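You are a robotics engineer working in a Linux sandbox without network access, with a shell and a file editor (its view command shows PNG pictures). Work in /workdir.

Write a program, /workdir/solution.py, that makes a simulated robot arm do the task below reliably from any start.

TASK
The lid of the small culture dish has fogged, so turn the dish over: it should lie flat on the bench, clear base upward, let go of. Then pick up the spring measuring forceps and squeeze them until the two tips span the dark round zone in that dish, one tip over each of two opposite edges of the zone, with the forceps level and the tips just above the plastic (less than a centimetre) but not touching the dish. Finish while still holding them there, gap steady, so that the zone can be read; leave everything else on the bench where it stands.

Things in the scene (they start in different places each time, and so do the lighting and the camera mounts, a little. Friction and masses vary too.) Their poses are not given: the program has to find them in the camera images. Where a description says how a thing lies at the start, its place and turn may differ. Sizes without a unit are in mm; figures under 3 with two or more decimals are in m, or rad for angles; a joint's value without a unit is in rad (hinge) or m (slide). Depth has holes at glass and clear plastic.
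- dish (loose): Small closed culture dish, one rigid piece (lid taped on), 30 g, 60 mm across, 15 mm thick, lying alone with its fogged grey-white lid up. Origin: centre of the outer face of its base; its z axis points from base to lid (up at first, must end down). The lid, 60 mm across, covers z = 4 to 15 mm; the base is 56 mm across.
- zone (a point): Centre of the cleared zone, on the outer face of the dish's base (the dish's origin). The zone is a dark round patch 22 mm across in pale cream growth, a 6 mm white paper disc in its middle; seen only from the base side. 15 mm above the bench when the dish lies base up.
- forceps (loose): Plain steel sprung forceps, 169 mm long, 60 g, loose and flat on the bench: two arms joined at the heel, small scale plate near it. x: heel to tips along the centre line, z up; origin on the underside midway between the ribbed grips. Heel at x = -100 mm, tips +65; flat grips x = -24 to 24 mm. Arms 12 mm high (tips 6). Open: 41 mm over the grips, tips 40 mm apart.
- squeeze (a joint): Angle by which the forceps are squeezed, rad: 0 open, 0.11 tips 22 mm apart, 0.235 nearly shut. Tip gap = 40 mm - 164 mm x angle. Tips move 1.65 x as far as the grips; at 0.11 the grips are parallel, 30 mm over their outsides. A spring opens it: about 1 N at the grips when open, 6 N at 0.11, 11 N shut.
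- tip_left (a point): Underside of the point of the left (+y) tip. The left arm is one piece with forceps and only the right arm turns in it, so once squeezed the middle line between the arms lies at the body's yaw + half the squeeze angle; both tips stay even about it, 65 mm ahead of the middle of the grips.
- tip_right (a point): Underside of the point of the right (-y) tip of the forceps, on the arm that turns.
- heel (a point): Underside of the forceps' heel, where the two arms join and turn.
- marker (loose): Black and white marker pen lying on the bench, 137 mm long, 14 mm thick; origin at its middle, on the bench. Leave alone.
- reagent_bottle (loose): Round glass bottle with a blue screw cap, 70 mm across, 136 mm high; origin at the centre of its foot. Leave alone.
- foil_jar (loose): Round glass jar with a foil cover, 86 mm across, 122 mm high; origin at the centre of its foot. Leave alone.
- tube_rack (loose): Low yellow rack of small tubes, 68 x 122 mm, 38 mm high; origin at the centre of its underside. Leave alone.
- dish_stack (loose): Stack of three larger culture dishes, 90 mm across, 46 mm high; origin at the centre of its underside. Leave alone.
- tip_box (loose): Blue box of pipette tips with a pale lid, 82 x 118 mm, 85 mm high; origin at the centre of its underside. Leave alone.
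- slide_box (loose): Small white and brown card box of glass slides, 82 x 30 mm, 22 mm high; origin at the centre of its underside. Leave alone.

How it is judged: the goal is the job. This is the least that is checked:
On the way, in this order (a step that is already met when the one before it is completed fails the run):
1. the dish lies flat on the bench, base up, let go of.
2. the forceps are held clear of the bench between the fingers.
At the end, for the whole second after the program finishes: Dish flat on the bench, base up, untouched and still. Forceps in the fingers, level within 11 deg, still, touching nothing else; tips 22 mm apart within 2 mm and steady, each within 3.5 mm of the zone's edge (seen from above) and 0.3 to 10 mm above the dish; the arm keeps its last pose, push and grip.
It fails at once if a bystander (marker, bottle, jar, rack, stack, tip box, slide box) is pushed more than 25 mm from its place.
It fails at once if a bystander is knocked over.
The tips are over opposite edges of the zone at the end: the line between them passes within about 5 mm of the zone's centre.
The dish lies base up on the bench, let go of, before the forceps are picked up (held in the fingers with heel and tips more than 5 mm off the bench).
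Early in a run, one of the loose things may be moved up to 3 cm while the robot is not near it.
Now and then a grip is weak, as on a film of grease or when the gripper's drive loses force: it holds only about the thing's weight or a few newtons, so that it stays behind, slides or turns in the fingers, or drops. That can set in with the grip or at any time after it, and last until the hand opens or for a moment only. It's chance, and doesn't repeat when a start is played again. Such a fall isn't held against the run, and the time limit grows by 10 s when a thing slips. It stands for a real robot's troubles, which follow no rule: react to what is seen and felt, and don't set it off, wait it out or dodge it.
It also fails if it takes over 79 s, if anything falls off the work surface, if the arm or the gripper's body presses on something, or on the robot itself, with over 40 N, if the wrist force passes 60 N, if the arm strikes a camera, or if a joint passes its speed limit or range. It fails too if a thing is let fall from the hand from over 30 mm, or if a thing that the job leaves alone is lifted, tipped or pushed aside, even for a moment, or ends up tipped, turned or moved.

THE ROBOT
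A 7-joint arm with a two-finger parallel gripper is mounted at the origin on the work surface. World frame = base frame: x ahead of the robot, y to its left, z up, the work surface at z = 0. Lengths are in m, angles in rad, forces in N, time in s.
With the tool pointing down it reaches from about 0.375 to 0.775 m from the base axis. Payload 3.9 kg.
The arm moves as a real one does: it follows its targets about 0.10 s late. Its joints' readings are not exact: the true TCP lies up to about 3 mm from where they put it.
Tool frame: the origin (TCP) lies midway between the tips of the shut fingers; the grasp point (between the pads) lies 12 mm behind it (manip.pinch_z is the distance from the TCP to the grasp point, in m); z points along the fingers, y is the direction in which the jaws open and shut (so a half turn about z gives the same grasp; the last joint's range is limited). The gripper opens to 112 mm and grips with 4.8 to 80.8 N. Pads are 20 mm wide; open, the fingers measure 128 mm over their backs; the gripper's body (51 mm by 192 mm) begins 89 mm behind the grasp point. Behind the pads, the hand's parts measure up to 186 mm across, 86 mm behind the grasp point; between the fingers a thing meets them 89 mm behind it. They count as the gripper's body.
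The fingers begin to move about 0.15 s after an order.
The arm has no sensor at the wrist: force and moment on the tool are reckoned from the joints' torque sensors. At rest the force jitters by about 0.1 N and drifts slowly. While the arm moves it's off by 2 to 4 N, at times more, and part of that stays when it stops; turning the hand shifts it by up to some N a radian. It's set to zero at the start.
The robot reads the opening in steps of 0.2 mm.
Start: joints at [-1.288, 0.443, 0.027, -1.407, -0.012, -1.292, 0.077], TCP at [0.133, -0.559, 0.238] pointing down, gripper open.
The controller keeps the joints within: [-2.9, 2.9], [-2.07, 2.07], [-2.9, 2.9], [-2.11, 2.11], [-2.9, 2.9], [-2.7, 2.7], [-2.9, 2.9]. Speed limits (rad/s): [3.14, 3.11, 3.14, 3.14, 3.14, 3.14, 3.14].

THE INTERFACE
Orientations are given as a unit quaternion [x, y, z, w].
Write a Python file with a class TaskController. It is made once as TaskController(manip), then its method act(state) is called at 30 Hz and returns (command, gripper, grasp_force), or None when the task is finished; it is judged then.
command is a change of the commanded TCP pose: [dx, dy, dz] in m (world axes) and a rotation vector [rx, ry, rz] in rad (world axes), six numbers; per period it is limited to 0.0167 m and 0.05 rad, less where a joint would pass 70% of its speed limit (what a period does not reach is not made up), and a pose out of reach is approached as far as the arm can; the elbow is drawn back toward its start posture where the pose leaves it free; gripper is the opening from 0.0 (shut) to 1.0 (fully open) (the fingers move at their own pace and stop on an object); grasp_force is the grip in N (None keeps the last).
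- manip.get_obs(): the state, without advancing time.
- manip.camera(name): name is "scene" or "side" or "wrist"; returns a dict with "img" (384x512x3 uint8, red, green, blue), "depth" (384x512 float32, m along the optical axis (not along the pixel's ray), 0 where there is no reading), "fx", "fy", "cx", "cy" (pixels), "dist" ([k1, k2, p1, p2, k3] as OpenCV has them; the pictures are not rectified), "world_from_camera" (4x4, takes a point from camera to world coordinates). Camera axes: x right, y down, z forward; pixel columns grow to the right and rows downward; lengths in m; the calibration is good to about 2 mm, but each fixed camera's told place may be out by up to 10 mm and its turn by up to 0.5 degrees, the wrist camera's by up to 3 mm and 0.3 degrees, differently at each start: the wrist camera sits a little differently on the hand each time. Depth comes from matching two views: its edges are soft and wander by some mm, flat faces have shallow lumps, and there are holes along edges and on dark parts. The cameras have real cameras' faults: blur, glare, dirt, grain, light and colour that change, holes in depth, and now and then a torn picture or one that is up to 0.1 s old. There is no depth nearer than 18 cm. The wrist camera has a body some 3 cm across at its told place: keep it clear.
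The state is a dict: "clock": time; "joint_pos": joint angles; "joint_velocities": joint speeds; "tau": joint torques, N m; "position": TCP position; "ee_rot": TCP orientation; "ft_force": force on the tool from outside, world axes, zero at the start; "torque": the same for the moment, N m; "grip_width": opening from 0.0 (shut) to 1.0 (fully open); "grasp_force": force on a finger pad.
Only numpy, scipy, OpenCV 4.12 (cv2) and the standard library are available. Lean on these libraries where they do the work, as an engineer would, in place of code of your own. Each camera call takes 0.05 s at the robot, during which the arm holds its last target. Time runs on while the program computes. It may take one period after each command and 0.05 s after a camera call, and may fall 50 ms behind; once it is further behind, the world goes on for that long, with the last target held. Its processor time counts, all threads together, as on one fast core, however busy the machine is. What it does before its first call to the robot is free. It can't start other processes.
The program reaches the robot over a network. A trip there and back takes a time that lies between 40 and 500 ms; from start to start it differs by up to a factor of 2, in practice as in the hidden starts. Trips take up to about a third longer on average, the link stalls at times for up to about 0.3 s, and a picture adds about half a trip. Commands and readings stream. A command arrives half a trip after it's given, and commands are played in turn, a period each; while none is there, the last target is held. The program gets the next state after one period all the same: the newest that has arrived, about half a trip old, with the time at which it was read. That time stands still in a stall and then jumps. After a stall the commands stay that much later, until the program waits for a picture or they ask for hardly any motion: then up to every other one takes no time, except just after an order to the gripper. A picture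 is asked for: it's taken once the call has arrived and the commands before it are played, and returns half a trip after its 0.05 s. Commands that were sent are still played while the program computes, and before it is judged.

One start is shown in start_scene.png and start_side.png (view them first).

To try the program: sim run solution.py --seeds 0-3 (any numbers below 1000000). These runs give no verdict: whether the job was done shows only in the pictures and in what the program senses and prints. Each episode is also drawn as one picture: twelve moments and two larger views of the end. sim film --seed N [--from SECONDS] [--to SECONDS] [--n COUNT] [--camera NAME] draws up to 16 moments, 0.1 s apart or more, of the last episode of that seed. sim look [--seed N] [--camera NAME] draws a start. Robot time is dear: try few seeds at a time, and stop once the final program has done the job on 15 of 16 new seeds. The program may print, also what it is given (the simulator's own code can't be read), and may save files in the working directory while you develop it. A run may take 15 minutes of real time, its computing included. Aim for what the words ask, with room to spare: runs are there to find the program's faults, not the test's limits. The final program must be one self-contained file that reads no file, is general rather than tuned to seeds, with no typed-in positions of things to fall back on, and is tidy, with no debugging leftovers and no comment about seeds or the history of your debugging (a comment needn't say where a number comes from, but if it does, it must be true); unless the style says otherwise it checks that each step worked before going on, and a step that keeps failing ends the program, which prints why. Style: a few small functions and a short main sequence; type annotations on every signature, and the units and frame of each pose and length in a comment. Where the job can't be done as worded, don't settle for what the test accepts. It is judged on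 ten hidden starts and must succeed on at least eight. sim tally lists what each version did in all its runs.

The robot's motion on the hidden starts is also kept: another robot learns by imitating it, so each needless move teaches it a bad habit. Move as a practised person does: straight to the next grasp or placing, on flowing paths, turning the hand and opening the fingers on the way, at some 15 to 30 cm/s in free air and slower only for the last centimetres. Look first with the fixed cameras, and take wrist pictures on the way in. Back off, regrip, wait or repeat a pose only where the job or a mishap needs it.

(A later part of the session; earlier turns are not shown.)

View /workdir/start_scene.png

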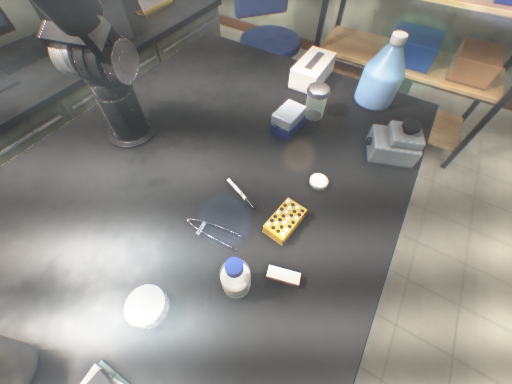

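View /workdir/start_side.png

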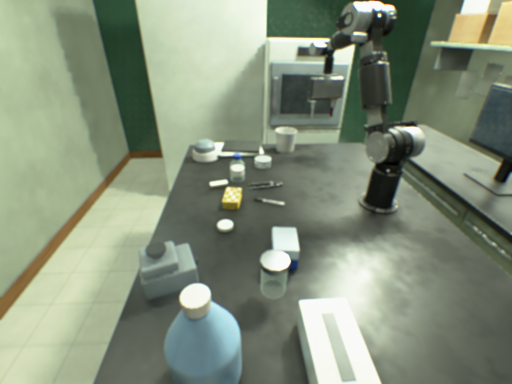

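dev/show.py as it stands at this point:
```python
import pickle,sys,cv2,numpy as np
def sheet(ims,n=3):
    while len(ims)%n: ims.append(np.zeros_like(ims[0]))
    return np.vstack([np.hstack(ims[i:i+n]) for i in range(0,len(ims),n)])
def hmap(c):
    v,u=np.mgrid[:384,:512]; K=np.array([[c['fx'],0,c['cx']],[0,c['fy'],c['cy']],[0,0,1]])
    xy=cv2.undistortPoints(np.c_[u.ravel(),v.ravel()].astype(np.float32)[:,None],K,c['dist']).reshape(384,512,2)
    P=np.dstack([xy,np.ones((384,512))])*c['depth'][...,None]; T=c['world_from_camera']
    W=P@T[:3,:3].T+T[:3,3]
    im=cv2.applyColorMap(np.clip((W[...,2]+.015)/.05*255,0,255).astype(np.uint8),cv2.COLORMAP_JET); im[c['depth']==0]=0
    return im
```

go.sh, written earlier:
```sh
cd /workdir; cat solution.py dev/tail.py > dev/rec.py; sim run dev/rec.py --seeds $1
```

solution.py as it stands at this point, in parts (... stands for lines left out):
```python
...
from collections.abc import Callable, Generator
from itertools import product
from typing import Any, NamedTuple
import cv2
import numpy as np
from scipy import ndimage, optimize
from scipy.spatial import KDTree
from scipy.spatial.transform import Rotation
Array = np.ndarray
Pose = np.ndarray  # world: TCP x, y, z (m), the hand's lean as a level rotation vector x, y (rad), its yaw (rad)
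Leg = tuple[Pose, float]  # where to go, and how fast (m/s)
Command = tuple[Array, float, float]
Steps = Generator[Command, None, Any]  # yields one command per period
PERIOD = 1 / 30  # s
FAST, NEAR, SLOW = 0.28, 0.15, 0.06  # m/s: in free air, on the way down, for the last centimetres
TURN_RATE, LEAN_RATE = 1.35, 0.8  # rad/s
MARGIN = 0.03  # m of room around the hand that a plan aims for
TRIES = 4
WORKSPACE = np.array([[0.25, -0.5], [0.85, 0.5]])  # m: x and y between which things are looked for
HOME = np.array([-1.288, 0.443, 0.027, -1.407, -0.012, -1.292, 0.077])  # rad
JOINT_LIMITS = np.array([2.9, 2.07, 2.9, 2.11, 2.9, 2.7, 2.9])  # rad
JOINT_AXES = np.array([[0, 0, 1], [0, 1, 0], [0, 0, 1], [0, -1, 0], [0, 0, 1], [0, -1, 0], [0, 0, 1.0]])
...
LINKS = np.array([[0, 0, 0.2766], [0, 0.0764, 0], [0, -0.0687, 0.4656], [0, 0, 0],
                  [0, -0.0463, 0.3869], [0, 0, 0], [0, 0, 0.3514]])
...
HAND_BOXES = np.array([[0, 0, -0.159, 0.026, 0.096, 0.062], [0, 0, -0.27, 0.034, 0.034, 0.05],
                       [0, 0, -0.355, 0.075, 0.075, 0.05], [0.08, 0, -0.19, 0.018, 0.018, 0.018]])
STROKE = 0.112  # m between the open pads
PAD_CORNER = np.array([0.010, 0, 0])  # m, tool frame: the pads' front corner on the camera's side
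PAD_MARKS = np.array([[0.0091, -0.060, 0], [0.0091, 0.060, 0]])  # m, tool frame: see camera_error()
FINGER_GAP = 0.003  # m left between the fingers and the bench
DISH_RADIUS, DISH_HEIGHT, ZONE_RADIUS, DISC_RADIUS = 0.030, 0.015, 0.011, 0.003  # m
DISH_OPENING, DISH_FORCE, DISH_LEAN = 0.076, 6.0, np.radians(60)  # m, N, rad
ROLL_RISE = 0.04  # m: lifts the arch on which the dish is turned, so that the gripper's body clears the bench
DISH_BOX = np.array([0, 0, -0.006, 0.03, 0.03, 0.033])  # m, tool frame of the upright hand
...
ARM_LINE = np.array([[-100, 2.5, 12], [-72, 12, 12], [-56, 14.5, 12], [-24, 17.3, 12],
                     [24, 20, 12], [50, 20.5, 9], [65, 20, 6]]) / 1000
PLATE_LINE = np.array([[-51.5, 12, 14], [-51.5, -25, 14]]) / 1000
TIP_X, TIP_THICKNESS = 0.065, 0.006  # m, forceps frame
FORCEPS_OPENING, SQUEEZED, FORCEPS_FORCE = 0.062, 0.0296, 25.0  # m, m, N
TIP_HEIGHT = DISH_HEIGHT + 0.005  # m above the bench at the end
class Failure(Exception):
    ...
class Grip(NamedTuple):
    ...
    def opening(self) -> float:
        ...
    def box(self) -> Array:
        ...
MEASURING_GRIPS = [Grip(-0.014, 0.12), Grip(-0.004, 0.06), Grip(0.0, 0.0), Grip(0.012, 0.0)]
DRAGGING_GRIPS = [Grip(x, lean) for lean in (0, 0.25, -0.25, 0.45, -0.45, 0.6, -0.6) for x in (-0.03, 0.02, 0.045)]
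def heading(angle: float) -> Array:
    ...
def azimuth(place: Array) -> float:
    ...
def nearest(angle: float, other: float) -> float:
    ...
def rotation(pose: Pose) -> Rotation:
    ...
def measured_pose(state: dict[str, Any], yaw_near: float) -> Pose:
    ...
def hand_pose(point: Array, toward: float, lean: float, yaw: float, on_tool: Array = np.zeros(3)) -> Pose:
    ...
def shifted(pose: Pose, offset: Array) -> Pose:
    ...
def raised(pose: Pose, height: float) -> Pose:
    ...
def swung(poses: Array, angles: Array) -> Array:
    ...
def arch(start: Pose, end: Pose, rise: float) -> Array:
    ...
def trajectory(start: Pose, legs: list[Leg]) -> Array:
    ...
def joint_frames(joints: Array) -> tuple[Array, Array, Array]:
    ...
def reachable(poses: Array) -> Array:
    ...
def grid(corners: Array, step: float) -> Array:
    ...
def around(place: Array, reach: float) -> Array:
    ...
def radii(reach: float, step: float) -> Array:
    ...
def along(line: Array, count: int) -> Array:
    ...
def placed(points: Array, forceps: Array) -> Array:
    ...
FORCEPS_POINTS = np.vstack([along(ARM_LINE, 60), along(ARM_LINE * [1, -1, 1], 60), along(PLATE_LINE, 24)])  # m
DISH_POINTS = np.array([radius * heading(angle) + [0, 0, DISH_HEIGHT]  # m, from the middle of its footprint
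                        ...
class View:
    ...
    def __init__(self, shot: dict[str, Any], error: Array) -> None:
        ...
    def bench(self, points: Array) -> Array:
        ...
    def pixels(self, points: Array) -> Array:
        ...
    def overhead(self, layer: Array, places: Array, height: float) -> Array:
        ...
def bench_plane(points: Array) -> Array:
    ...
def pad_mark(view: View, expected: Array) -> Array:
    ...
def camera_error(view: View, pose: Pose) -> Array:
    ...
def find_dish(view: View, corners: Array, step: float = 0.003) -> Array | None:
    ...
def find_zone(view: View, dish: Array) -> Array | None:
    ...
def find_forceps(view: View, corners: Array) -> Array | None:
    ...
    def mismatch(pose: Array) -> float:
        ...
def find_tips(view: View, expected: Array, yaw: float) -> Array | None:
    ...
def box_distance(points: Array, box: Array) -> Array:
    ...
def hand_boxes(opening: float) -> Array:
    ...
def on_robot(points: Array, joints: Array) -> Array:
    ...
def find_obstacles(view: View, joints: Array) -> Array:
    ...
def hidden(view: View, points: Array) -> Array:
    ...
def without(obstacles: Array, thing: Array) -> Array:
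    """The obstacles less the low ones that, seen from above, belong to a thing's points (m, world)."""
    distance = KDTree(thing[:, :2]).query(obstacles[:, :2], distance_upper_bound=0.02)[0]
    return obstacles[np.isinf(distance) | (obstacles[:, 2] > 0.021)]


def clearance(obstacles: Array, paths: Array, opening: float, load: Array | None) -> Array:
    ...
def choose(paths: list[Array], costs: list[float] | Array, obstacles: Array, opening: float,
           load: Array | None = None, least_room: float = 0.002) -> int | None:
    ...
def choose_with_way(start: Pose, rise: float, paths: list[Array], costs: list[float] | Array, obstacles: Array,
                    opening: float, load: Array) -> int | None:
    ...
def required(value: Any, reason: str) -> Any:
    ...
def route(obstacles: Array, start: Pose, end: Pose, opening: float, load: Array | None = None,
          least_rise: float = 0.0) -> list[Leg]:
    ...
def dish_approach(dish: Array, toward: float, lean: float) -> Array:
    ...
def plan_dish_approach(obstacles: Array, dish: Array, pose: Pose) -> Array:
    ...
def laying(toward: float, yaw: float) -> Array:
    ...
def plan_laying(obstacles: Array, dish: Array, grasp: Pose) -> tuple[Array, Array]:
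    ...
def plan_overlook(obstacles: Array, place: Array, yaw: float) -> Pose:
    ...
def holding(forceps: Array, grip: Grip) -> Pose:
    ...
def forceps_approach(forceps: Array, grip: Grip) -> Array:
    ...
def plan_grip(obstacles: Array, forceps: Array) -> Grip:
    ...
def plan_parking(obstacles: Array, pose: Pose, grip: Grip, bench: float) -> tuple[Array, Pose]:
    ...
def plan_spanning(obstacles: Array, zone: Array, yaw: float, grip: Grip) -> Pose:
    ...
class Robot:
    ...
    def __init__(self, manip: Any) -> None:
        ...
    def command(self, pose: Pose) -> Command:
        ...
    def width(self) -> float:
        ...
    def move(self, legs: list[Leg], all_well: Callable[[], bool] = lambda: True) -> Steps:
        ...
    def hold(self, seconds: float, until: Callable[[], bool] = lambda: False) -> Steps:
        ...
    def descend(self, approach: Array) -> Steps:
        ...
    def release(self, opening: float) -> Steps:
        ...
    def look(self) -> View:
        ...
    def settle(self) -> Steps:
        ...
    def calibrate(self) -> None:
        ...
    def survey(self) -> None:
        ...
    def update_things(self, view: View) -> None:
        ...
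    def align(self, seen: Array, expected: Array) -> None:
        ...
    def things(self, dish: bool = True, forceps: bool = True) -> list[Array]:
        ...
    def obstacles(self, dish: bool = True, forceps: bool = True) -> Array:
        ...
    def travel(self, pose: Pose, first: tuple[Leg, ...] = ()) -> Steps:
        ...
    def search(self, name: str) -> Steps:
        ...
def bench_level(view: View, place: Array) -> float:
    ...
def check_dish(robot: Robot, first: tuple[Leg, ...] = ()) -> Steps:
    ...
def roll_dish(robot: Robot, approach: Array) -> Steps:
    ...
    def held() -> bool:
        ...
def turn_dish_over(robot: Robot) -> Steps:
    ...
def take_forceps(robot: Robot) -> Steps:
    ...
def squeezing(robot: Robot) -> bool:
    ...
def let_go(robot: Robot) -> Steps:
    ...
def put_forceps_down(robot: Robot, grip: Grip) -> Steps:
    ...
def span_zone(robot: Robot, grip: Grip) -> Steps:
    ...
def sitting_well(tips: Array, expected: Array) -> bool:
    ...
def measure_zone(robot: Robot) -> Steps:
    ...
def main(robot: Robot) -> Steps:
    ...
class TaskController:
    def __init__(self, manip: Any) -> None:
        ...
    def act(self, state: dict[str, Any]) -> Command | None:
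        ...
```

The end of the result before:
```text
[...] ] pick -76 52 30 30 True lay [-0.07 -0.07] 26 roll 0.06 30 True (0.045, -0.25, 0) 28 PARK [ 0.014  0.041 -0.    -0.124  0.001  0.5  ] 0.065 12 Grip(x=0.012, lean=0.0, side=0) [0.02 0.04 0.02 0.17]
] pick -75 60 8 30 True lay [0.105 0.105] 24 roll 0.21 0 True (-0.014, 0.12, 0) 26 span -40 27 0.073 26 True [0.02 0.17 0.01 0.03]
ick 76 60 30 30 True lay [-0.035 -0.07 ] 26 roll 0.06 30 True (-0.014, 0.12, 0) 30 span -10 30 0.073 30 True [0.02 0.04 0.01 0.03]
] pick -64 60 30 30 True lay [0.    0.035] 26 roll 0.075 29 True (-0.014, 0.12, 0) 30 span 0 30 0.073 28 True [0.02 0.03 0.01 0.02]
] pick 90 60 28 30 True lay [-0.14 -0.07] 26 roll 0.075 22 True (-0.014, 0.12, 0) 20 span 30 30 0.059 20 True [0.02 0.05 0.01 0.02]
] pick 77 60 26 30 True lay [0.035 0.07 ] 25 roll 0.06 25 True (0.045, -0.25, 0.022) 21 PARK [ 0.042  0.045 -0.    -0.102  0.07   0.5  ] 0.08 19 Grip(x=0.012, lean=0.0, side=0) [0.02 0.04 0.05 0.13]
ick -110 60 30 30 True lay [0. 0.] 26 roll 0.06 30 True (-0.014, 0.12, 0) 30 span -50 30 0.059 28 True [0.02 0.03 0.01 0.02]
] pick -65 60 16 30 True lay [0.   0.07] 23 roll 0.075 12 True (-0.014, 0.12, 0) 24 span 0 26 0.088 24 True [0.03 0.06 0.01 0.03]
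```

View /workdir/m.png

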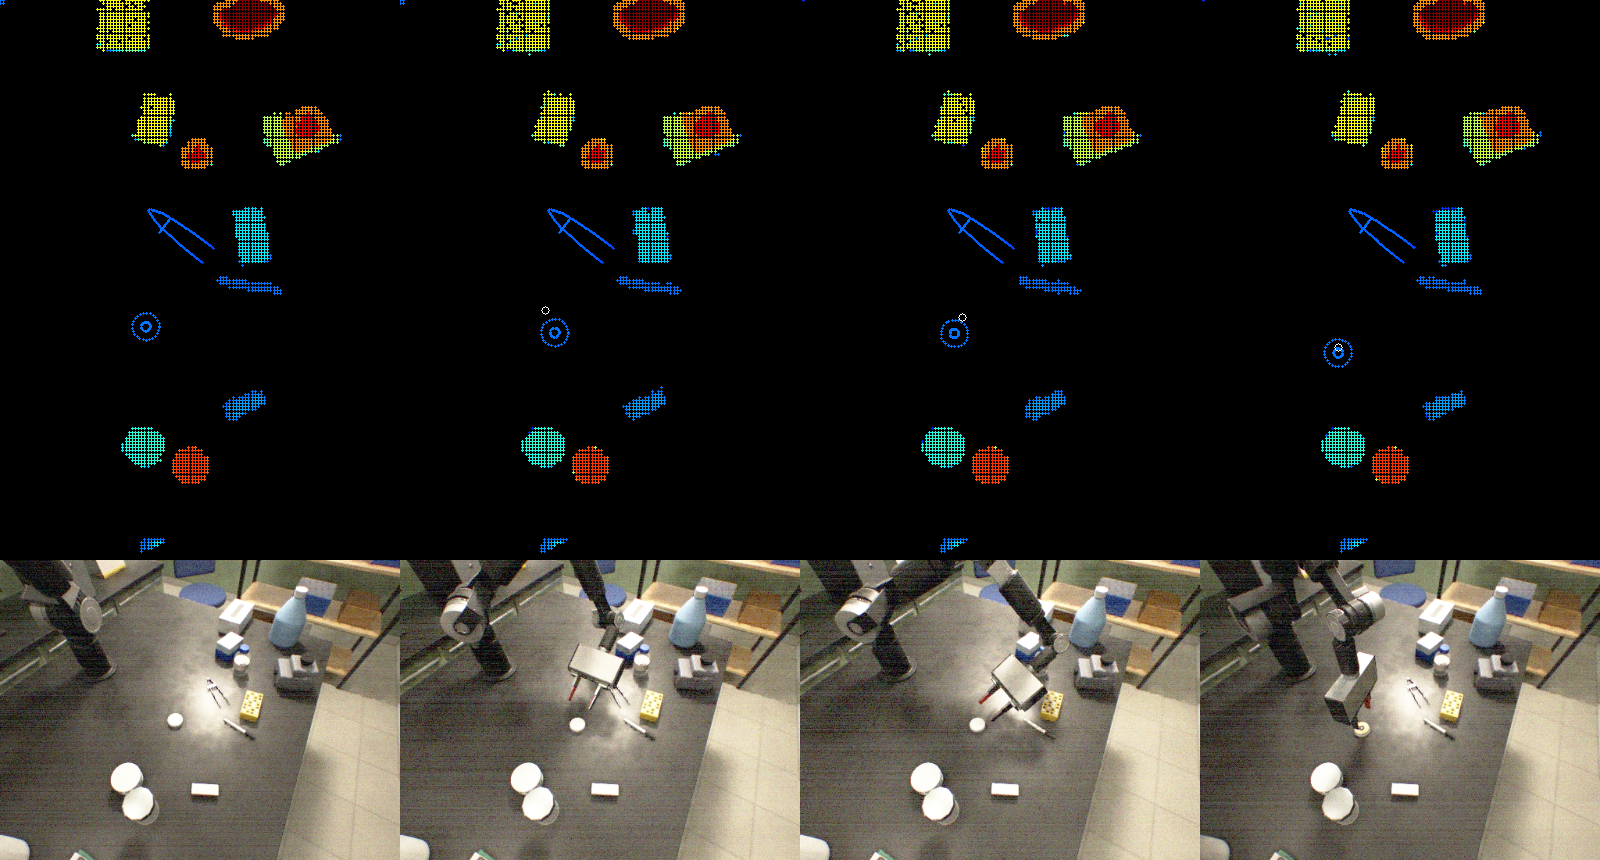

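```bash
cd /workdir; cat > dev/t3.py <<'E'
import sys;sys.path[:0]=['dev','.']
from show import *
from solution import *
import glob
np.set_printoptions(precision=3,suppress=True,linewidth=200)
p=pickle.load(open(sorted(glob.glob('data/snap*'))[6],'rb'));v=View(p['scene'],np.zeros(3))
ob=find_obstacles(v,HOME);d=find_dish(v,WORKSPACE);ob=without(ob,DISH_POINTS+d)-d
r=np.linalg.norm(ob[:,:2],axis=1);print(d,np.c_[ob,r][np.argsort(r)[:40:3]])
print(np.nan_to_num(v.height[238:256,196:212]*1000,nan=-1).astype(int))
E
python3 dev/t3.py
```

```text
[ 0.48  -0.219  0.   ] [[-0.008 -0.021  0.021  0.022]
 [ 0.055 -0.028  0.086  0.062]
 [ 0.055 -0.028  0.044  0.062]
 [ 0.055 -0.028  0.058  0.062]
 [ 0.048 -0.042  0.022  0.064]
 [ 0.048 -0.042  0.008  0.064]
 [ 0.048 -0.042  0.078  0.064]
 [ 0.041 -0.049  0.049  0.064]
 [ 0.041 -0.049  0.035  0.064]
 [ 0.041 -0.049  0.091  0.064]
 [ 0.055 -0.035  0.051  0.065]
 [ 0.055 -0.035  0.121  0.065]
 [ 0.055 -0.035  0.009  0.065]
 [ 0.034 -0.056  0.033  0.065]]
[[  2  -1   8   9  10   9  12  11  15  13  14  11  12  13   9   6]
 [ -1  13  13  14  12  15  12  13  14  14  15  13  13  15  13  10]
 [ 15  15  16  15  16  16  13  16  14  15  14  17  13  14  13  14]
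 [ 15  13  14  15  14  14  15  15  15  14  14  14  13  14  14  15]
 [ 17  15  12  13  13  15  15  14  14  15  15  14  16  15  16  15]
 [ 14  12  15  13  13  14  15  16  15  16  14  16  14  13  13  14]
 [ 14  15  15  13  15  13  17  16  15  16  17  15  15  14  15  14]
 [ 16  15  13  15  12  13  16  17  16  16  17  18  17  18  19  18]
 [ 15  14  15  14  15  15  19  19  20  22  29  -1  -1  44  42  44]
 [ 14  15  15  15  17  25  35  41  47  49  -1  -1  -1  -1  -1  -1]
 [ 15  15  17  20  28  48  -1  -1  -1  -1  -1 107 113 112 113 114]
 [ 19  19  28  37  53  83 102 108 109 113 115 117 119 119 118 119]
 [ 30  39  54  -1  92 107 117 118 120 117 122 120 121 121 121 120]
 [ 53  -1  92 103 111 117 119 120 119 120 119 120 119 121 121 121]
 [ -1 100 111 115 118 118 119 118 121 121 122 121 122 121 120 120]
 [101 111 117 118 120 119 120 120 120 121 121 121 122 123 123 122]
 [113 118 118 117 121 117 121 119 121 121 121 120 121 122 121 122]
 [117 119 119 119 118 121  -1 121 121 120 122 123 123 122 123 122]]
```

```bash
cd /workdir; python3 - <<'E'
s=open('/workdir/solution.py').read()
def rep(a,b):
    global s
    assert s.count(a)==1,(s.count(a),a); s=s.replace(a,b)
rep('''(obstacles[:, 2] > 0.021)]''','''(obstacles[:, 2] > 0.06 - 2 * distance)]''')
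open('/workdir/solution.py','w').write(s)
E
sh dev/go.sh 6-7; sh dev/go.sh 11
```

```text
seed 6: ran (28.72 s, 0.92 s of it while the program computed)
  peaks (forces smoothed over 0.04 s; joint_speed as a share of its limit): {'wrist_N': 17.55, 'joint_speed': 0.38}
  printed:
      0.0 camera_error ([-0.0008, -0.0008,0.0024]) 
      0.0 find_dish ([0.664, 0.073, 0. ]) 
      0.0 find_forceps ([ 0.5804, -0.1784,0.,6.0081]) 
      4.7 find_dish ([0.6465, 0.0645, 0.]) 
      4.7 find_forceps ([ 0.5802, -0.1781,0.,6.0252]) 
      4.7 find_dish ([0.6447, 0.0625, 0.]) 
      4.7 find_zone None 
      13.0 find_dish ([ 0.5725, -0.0125,0.]) 
      13.0 find_zone ([ 0.5725, -0.0135,0.]) 
      13.0 find_dish ([ 0.5747, -0.0165,0.]) 
      13.0 find_forceps ([ 0.5783, -0.1807,0.,6.0308]) 
      13.0 plan_grip Grip(x=0.045, lean=-0.25, side=0) 
      15.5 find_forceps ([ 0.5782, -0.1818,0.,6.0465]) 
      15.5 plan_grip Grip(x=0.045, lean=-0.25, side=0) 
      22.0 plan_grip Grip(x=0.012, lean=0.0, side=0) 
      22.9 find_forceps ([ 0.5911, -0.1619,0.,0.2681]) 
      22.9 plan_grip Grip(x=0.012, lean=0.0, side=0) 
      26.4 find_tips ([[ 0.5716, -0.0058,0.0381], [ 0.574 , -0.0291,0.0377]]) exp [ 0.5761 -0.0171  0.0386]
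      26.4 find_dish ([ 0.5722, -0.013 ,0.]) 
      26.4 find_zone ([ 0.5727, -0.0125,0.]) 
      27.2 find_tips ([[ 0.5723, -0.0011,0.0211], [ 0.5745, -0.0244,0.021 ]]) exp [ 0.5758 -0.0127  0.021 ]
      27.2 find_dish ([ 0.5727, -0.0125,0.]) 
      27.2 find_zone ([ 0.5727, -0.0125,0.]) 
    The tips span the zone, 6.0 mm above the dish.
    /workdir/data/run_214504397.pkl
seed 7: ran (27.29 s, 0.72 s of it while the program computed)
  peaks (forces smoothed over 0.04 s; joint_speed as a share of its limit): {'wrist_N': 4.83, 'joint_speed': 0.51}
  printed:
      0.0 camera_error ([ 0.0014, -0.0005,0.0015]) 
      0.0 find_dish ([ 0.4785, -0.221 ,0.]) 
      0.0 find_forceps ([0.5245, 0.3179, 0., 0.7329]) 
      3.2 find_dish ([ 0.4791, -0.2192,0.]) 
      3.2 find_forceps ([0.5487, 0.3258, 0., 0.6792]) 
      3.2 find_dish ([ 0.4826, -0.2249,0.]) 
      3.2 find_zone None 
      10.9 find_dish ([ 0.4465, -0.2 ,0.]) 
      10.9 find_zone ([ 0.445, -0.201,0. ]) 
      10.9 find_dish ([ 0.4484, -0.2031,0.]) 
      10.9 find_forceps ([0.5508, 0.3199, 0., 0.6822]) 
      10.9 plan_grip Grip(x=-0.03, lean=0, side=0) 
      13.9 find_forceps ([0.5496, 0.3255, 0., 0.7139]) 
      13.9 plan_grip Grip(x=-0.03, lean=0, side=0) 
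      19.5 plan_grip Grip(x=-0.014, lean=0.12, side=0) 
      20.2 find_forceps ([0.5907, 0.2461, 0., 0.7073]) 
      20.2 plan_grip Grip(x=-0.014, lean=0.12, side=0) 
      24.9 find_tips ([[ 0.4406, -0.1974,0.0345], [ 0.4558, -0.2145,0.0345]]) exp [ 0.4493 -0.2035  0.0368]
      24.9 find_dish ([ 0.4444, -0.1996,0.]) 
      24.9 find_zone ([ 0.4444, -0.1996,0.]) 
      25.8 find_tips ([[ 0.4366, -0.1924,0.021 ], [ 0.452 , -0.2096,0.0212]]) exp [ 0.4444 -0.199   0.0227]
      25.8 find_dish ([ 0.4449, -0.1991,0.]) 
      25.8 find_zone ([ 0.4444, -0.1996,0.]) 
    The tips span the zone, 6.1 mm above the dish.
    /workdir/data/run_214502375.pkl
seed 6 drawn, picture: /workdir/pics/film_27_6.png
seed 7 drawn, picture: /workdir/pics/film_27_7.png
2 run
seed 11: ran (29.01 s, 0.95 s of it while the program computed)
  peaks (forces smoothed over 0.04 s; joint_speed as a share of its limit): {'wrist_N': 5.01, 'joint_speed': 0.56}
  printed:
      0.0 camera_error ([-0.0011, -0.0014, -0.0005]) 
      0.0 find_dish ([0.5253, 0.118 , 0.]) 
      0.0 find_forceps ([ 0.6042, -0.237 ,0.,5.4417]) 
      4.8 find_dish None 
      4.8 find_forceps ([ 0.6046, -0.2373,0.,5.4384]) 
      4.8 find_dish ([0.5383, 0.1013, 0.]) 
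      4.8 find_zone None 
      12.9 find_dish ([0.5395, 0.181 , 0.]) 
      12.9 find_zone ([0.5385, 0.1815, 0.]) 
      12.9 find_dish ([0.534, 0.174, 0. ]) 
      12.9 find_forceps ([ 0.6047, -0.237 ,0.,5.435 ]) 
      12.9 plan_grip Grip(x=0.045, lean=-0.25, side=0.022) 
      15.8 find_forceps ([ 0.611 , -0.2366,0.,5.4284]) 
      15.8 plan_grip Grip(x=0.045, lean=-0.25, side=0.022) 
      21.0 plan_grip Grip(x=0.012, lean=0.0, side=0) 
      21.9 find_forceps ([ 0.6196, -0.2561,0.,5.9648]) 
      21.9 plan_grip Grip(x=0.012, lean=0.0, side=0) 
      26.5 find_tips ([[0.5281, 0.182 , 0.0358], [0.5373, 0.1612, 0.0364]]) exp [0.5353 0.1726 0.037 ]
      26.5 find_dish ([0.5375, 0.182 , 0.]) 
      26.5 find_zone ([0.538, 0.182, 0. ]) 
      27.5 find_tips ([[0.534 , 0.1921, 0.0209], [0.5428, 0.1712, 0.021 ]]) exp [0.5402 0.1825 0.0211]
      27.5 find_dish ([0.538, 0.182, 0. ]) 
      27.5 find_zone ([0.5385, 0.1815, 0.]) 
    The tips span the zone, 5.9 mm above the dish.
    /workdir/data/run_214526224.pkl
seed 11 drawn, picture: /workdir/pics/film_28_11.png
1 run
```

```bash
cd /workdir; cat > dev/end.py <<'E'
"""Independent look at the last wrist picture (enlarged), and first-vs-last scene pictures."""
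import sys;sys.path[:0]=['dev','.']
from show import *
from solution import *
ims=[]
for f in sys.argv[1:]:
    log,pics=pickle.load(open(f,'rb'));c=[p for p in pics if p[0]=='wrist'][-1][1];v=View(c,np.zeros(3));pose=log[-1][2]
    d=find_dish(v,around(pose,.15));z=find_zone(v,d) if d is not None else None
    if z is None: ims.append(cv2.resize(c['img'][...,::-1],(400,400)));continue
    a,b=np.mgrid[.025:-.025:400j,.025:-.025:400j];P=z[:2]+a[...,None]*heading(pose[5])[:2]+b[...,None]*heading(pose[5]+np.pi/2)[:2]
    im=np.nan_to_num(np.dstack([v.overhead(v.image[...,k].copy(),P,.024) for k in(2,1,0)])).astype(np.uint8)
    for s in(-1,1): cv2.circle(im,(200+s*88,200),2,(0,0,255),-1)
    cv2.putText(im,f[-10:-4],(5,20),0,.6,(0,0,255));ims.append(im)
cv2.imwrite('m2.png',sheet(ims,4))
E
python3 dev/end.py data/run_214199702.pkl data/run_214504397.pkl data/run_214502375.pkl data/run_214526224.pkl; sim film --seed 11 --from 16 --to 23.5 --n 16 --camera wrist;  sim film --seed 7 --from 4 --to 10 --n 16 --camera wrist
```

View /workdir/m2.png

View /workdir/pics/film_28_11.png

View /workdir/pics/film_27_7.png

```text
picture: /workdir/pics/part_2_11.png
picture: /workdir/pics/part_3_7.png
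```

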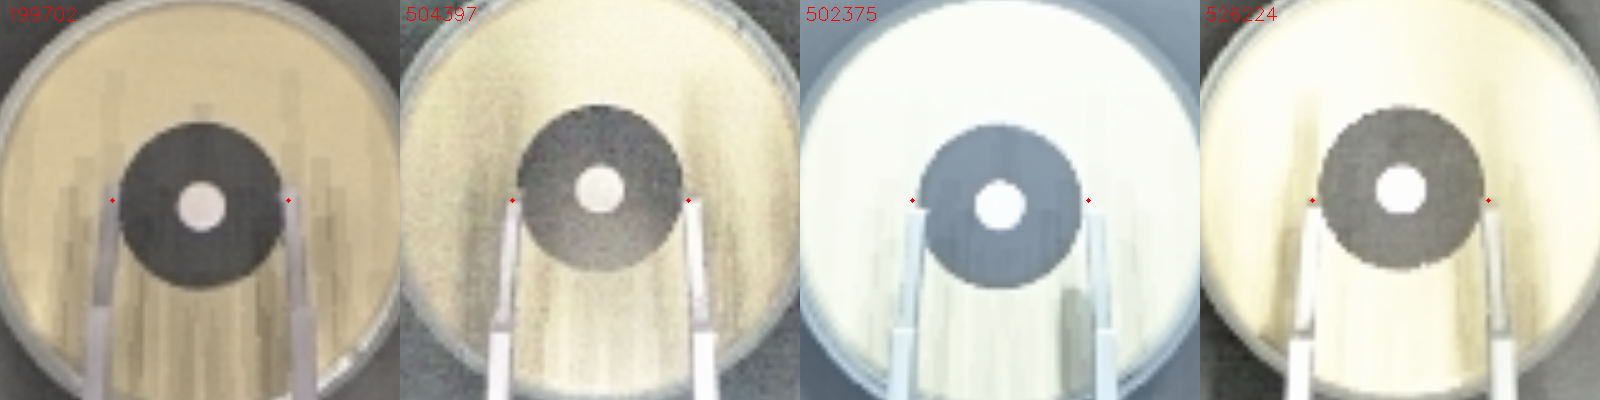

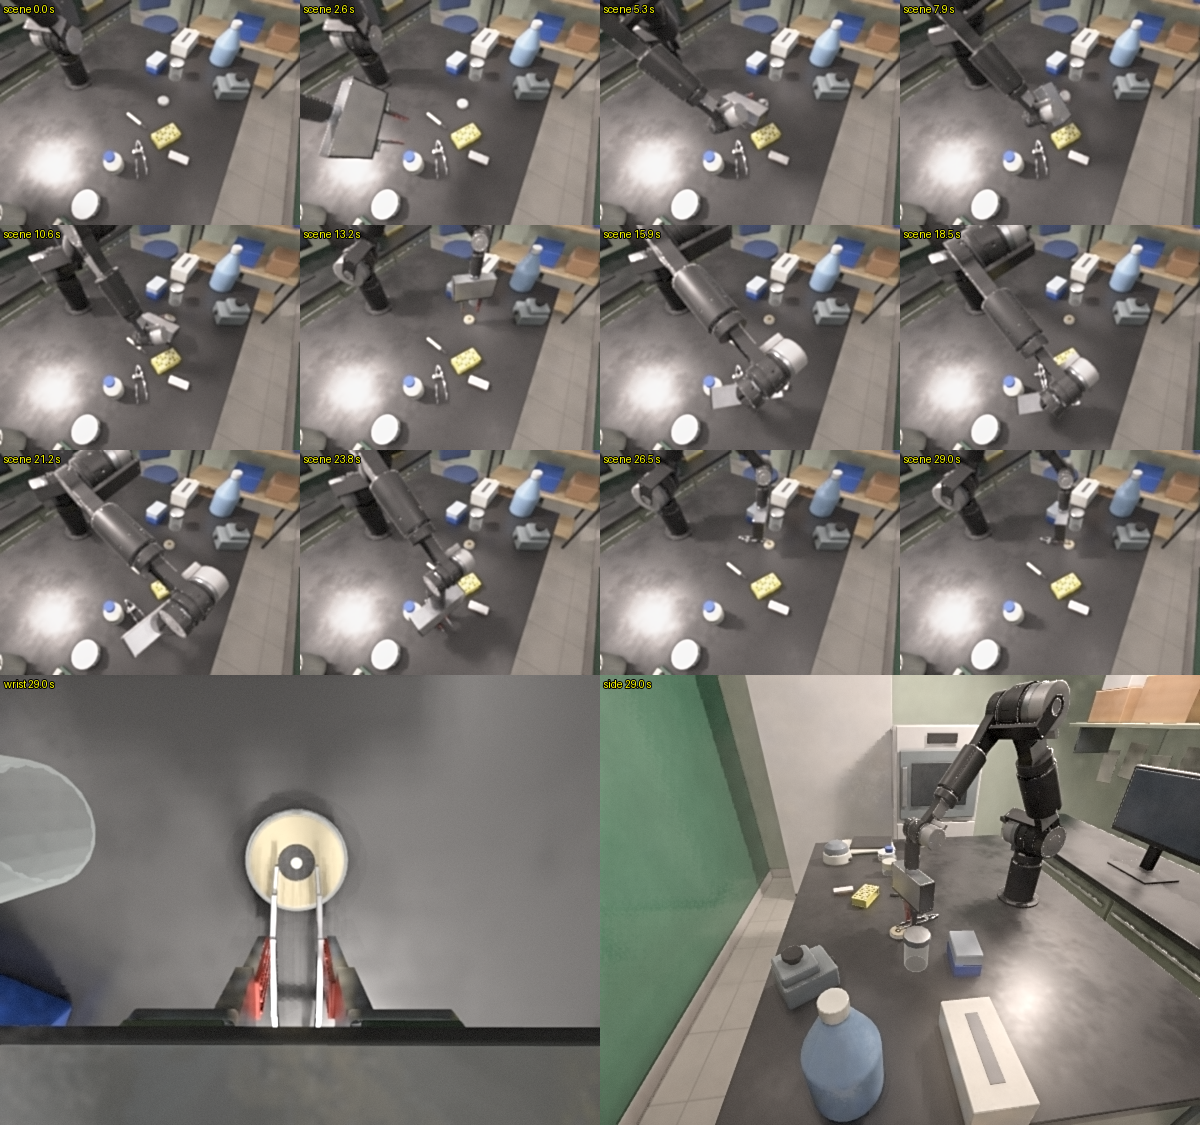

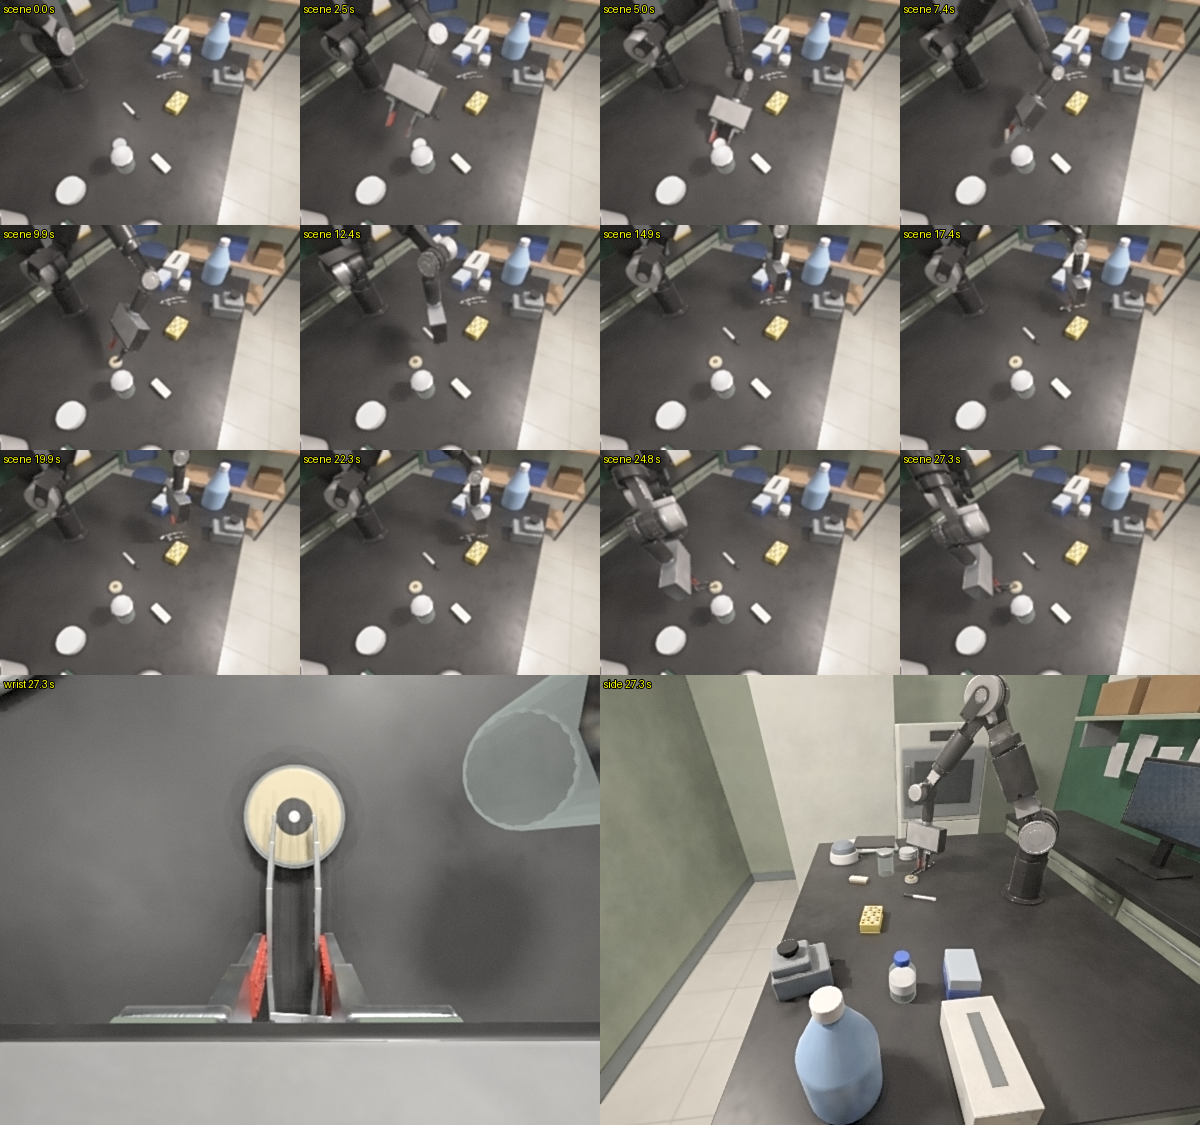

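View /workdir/pics/part_2_11.png

View /workdir/pics/part_3_7.png

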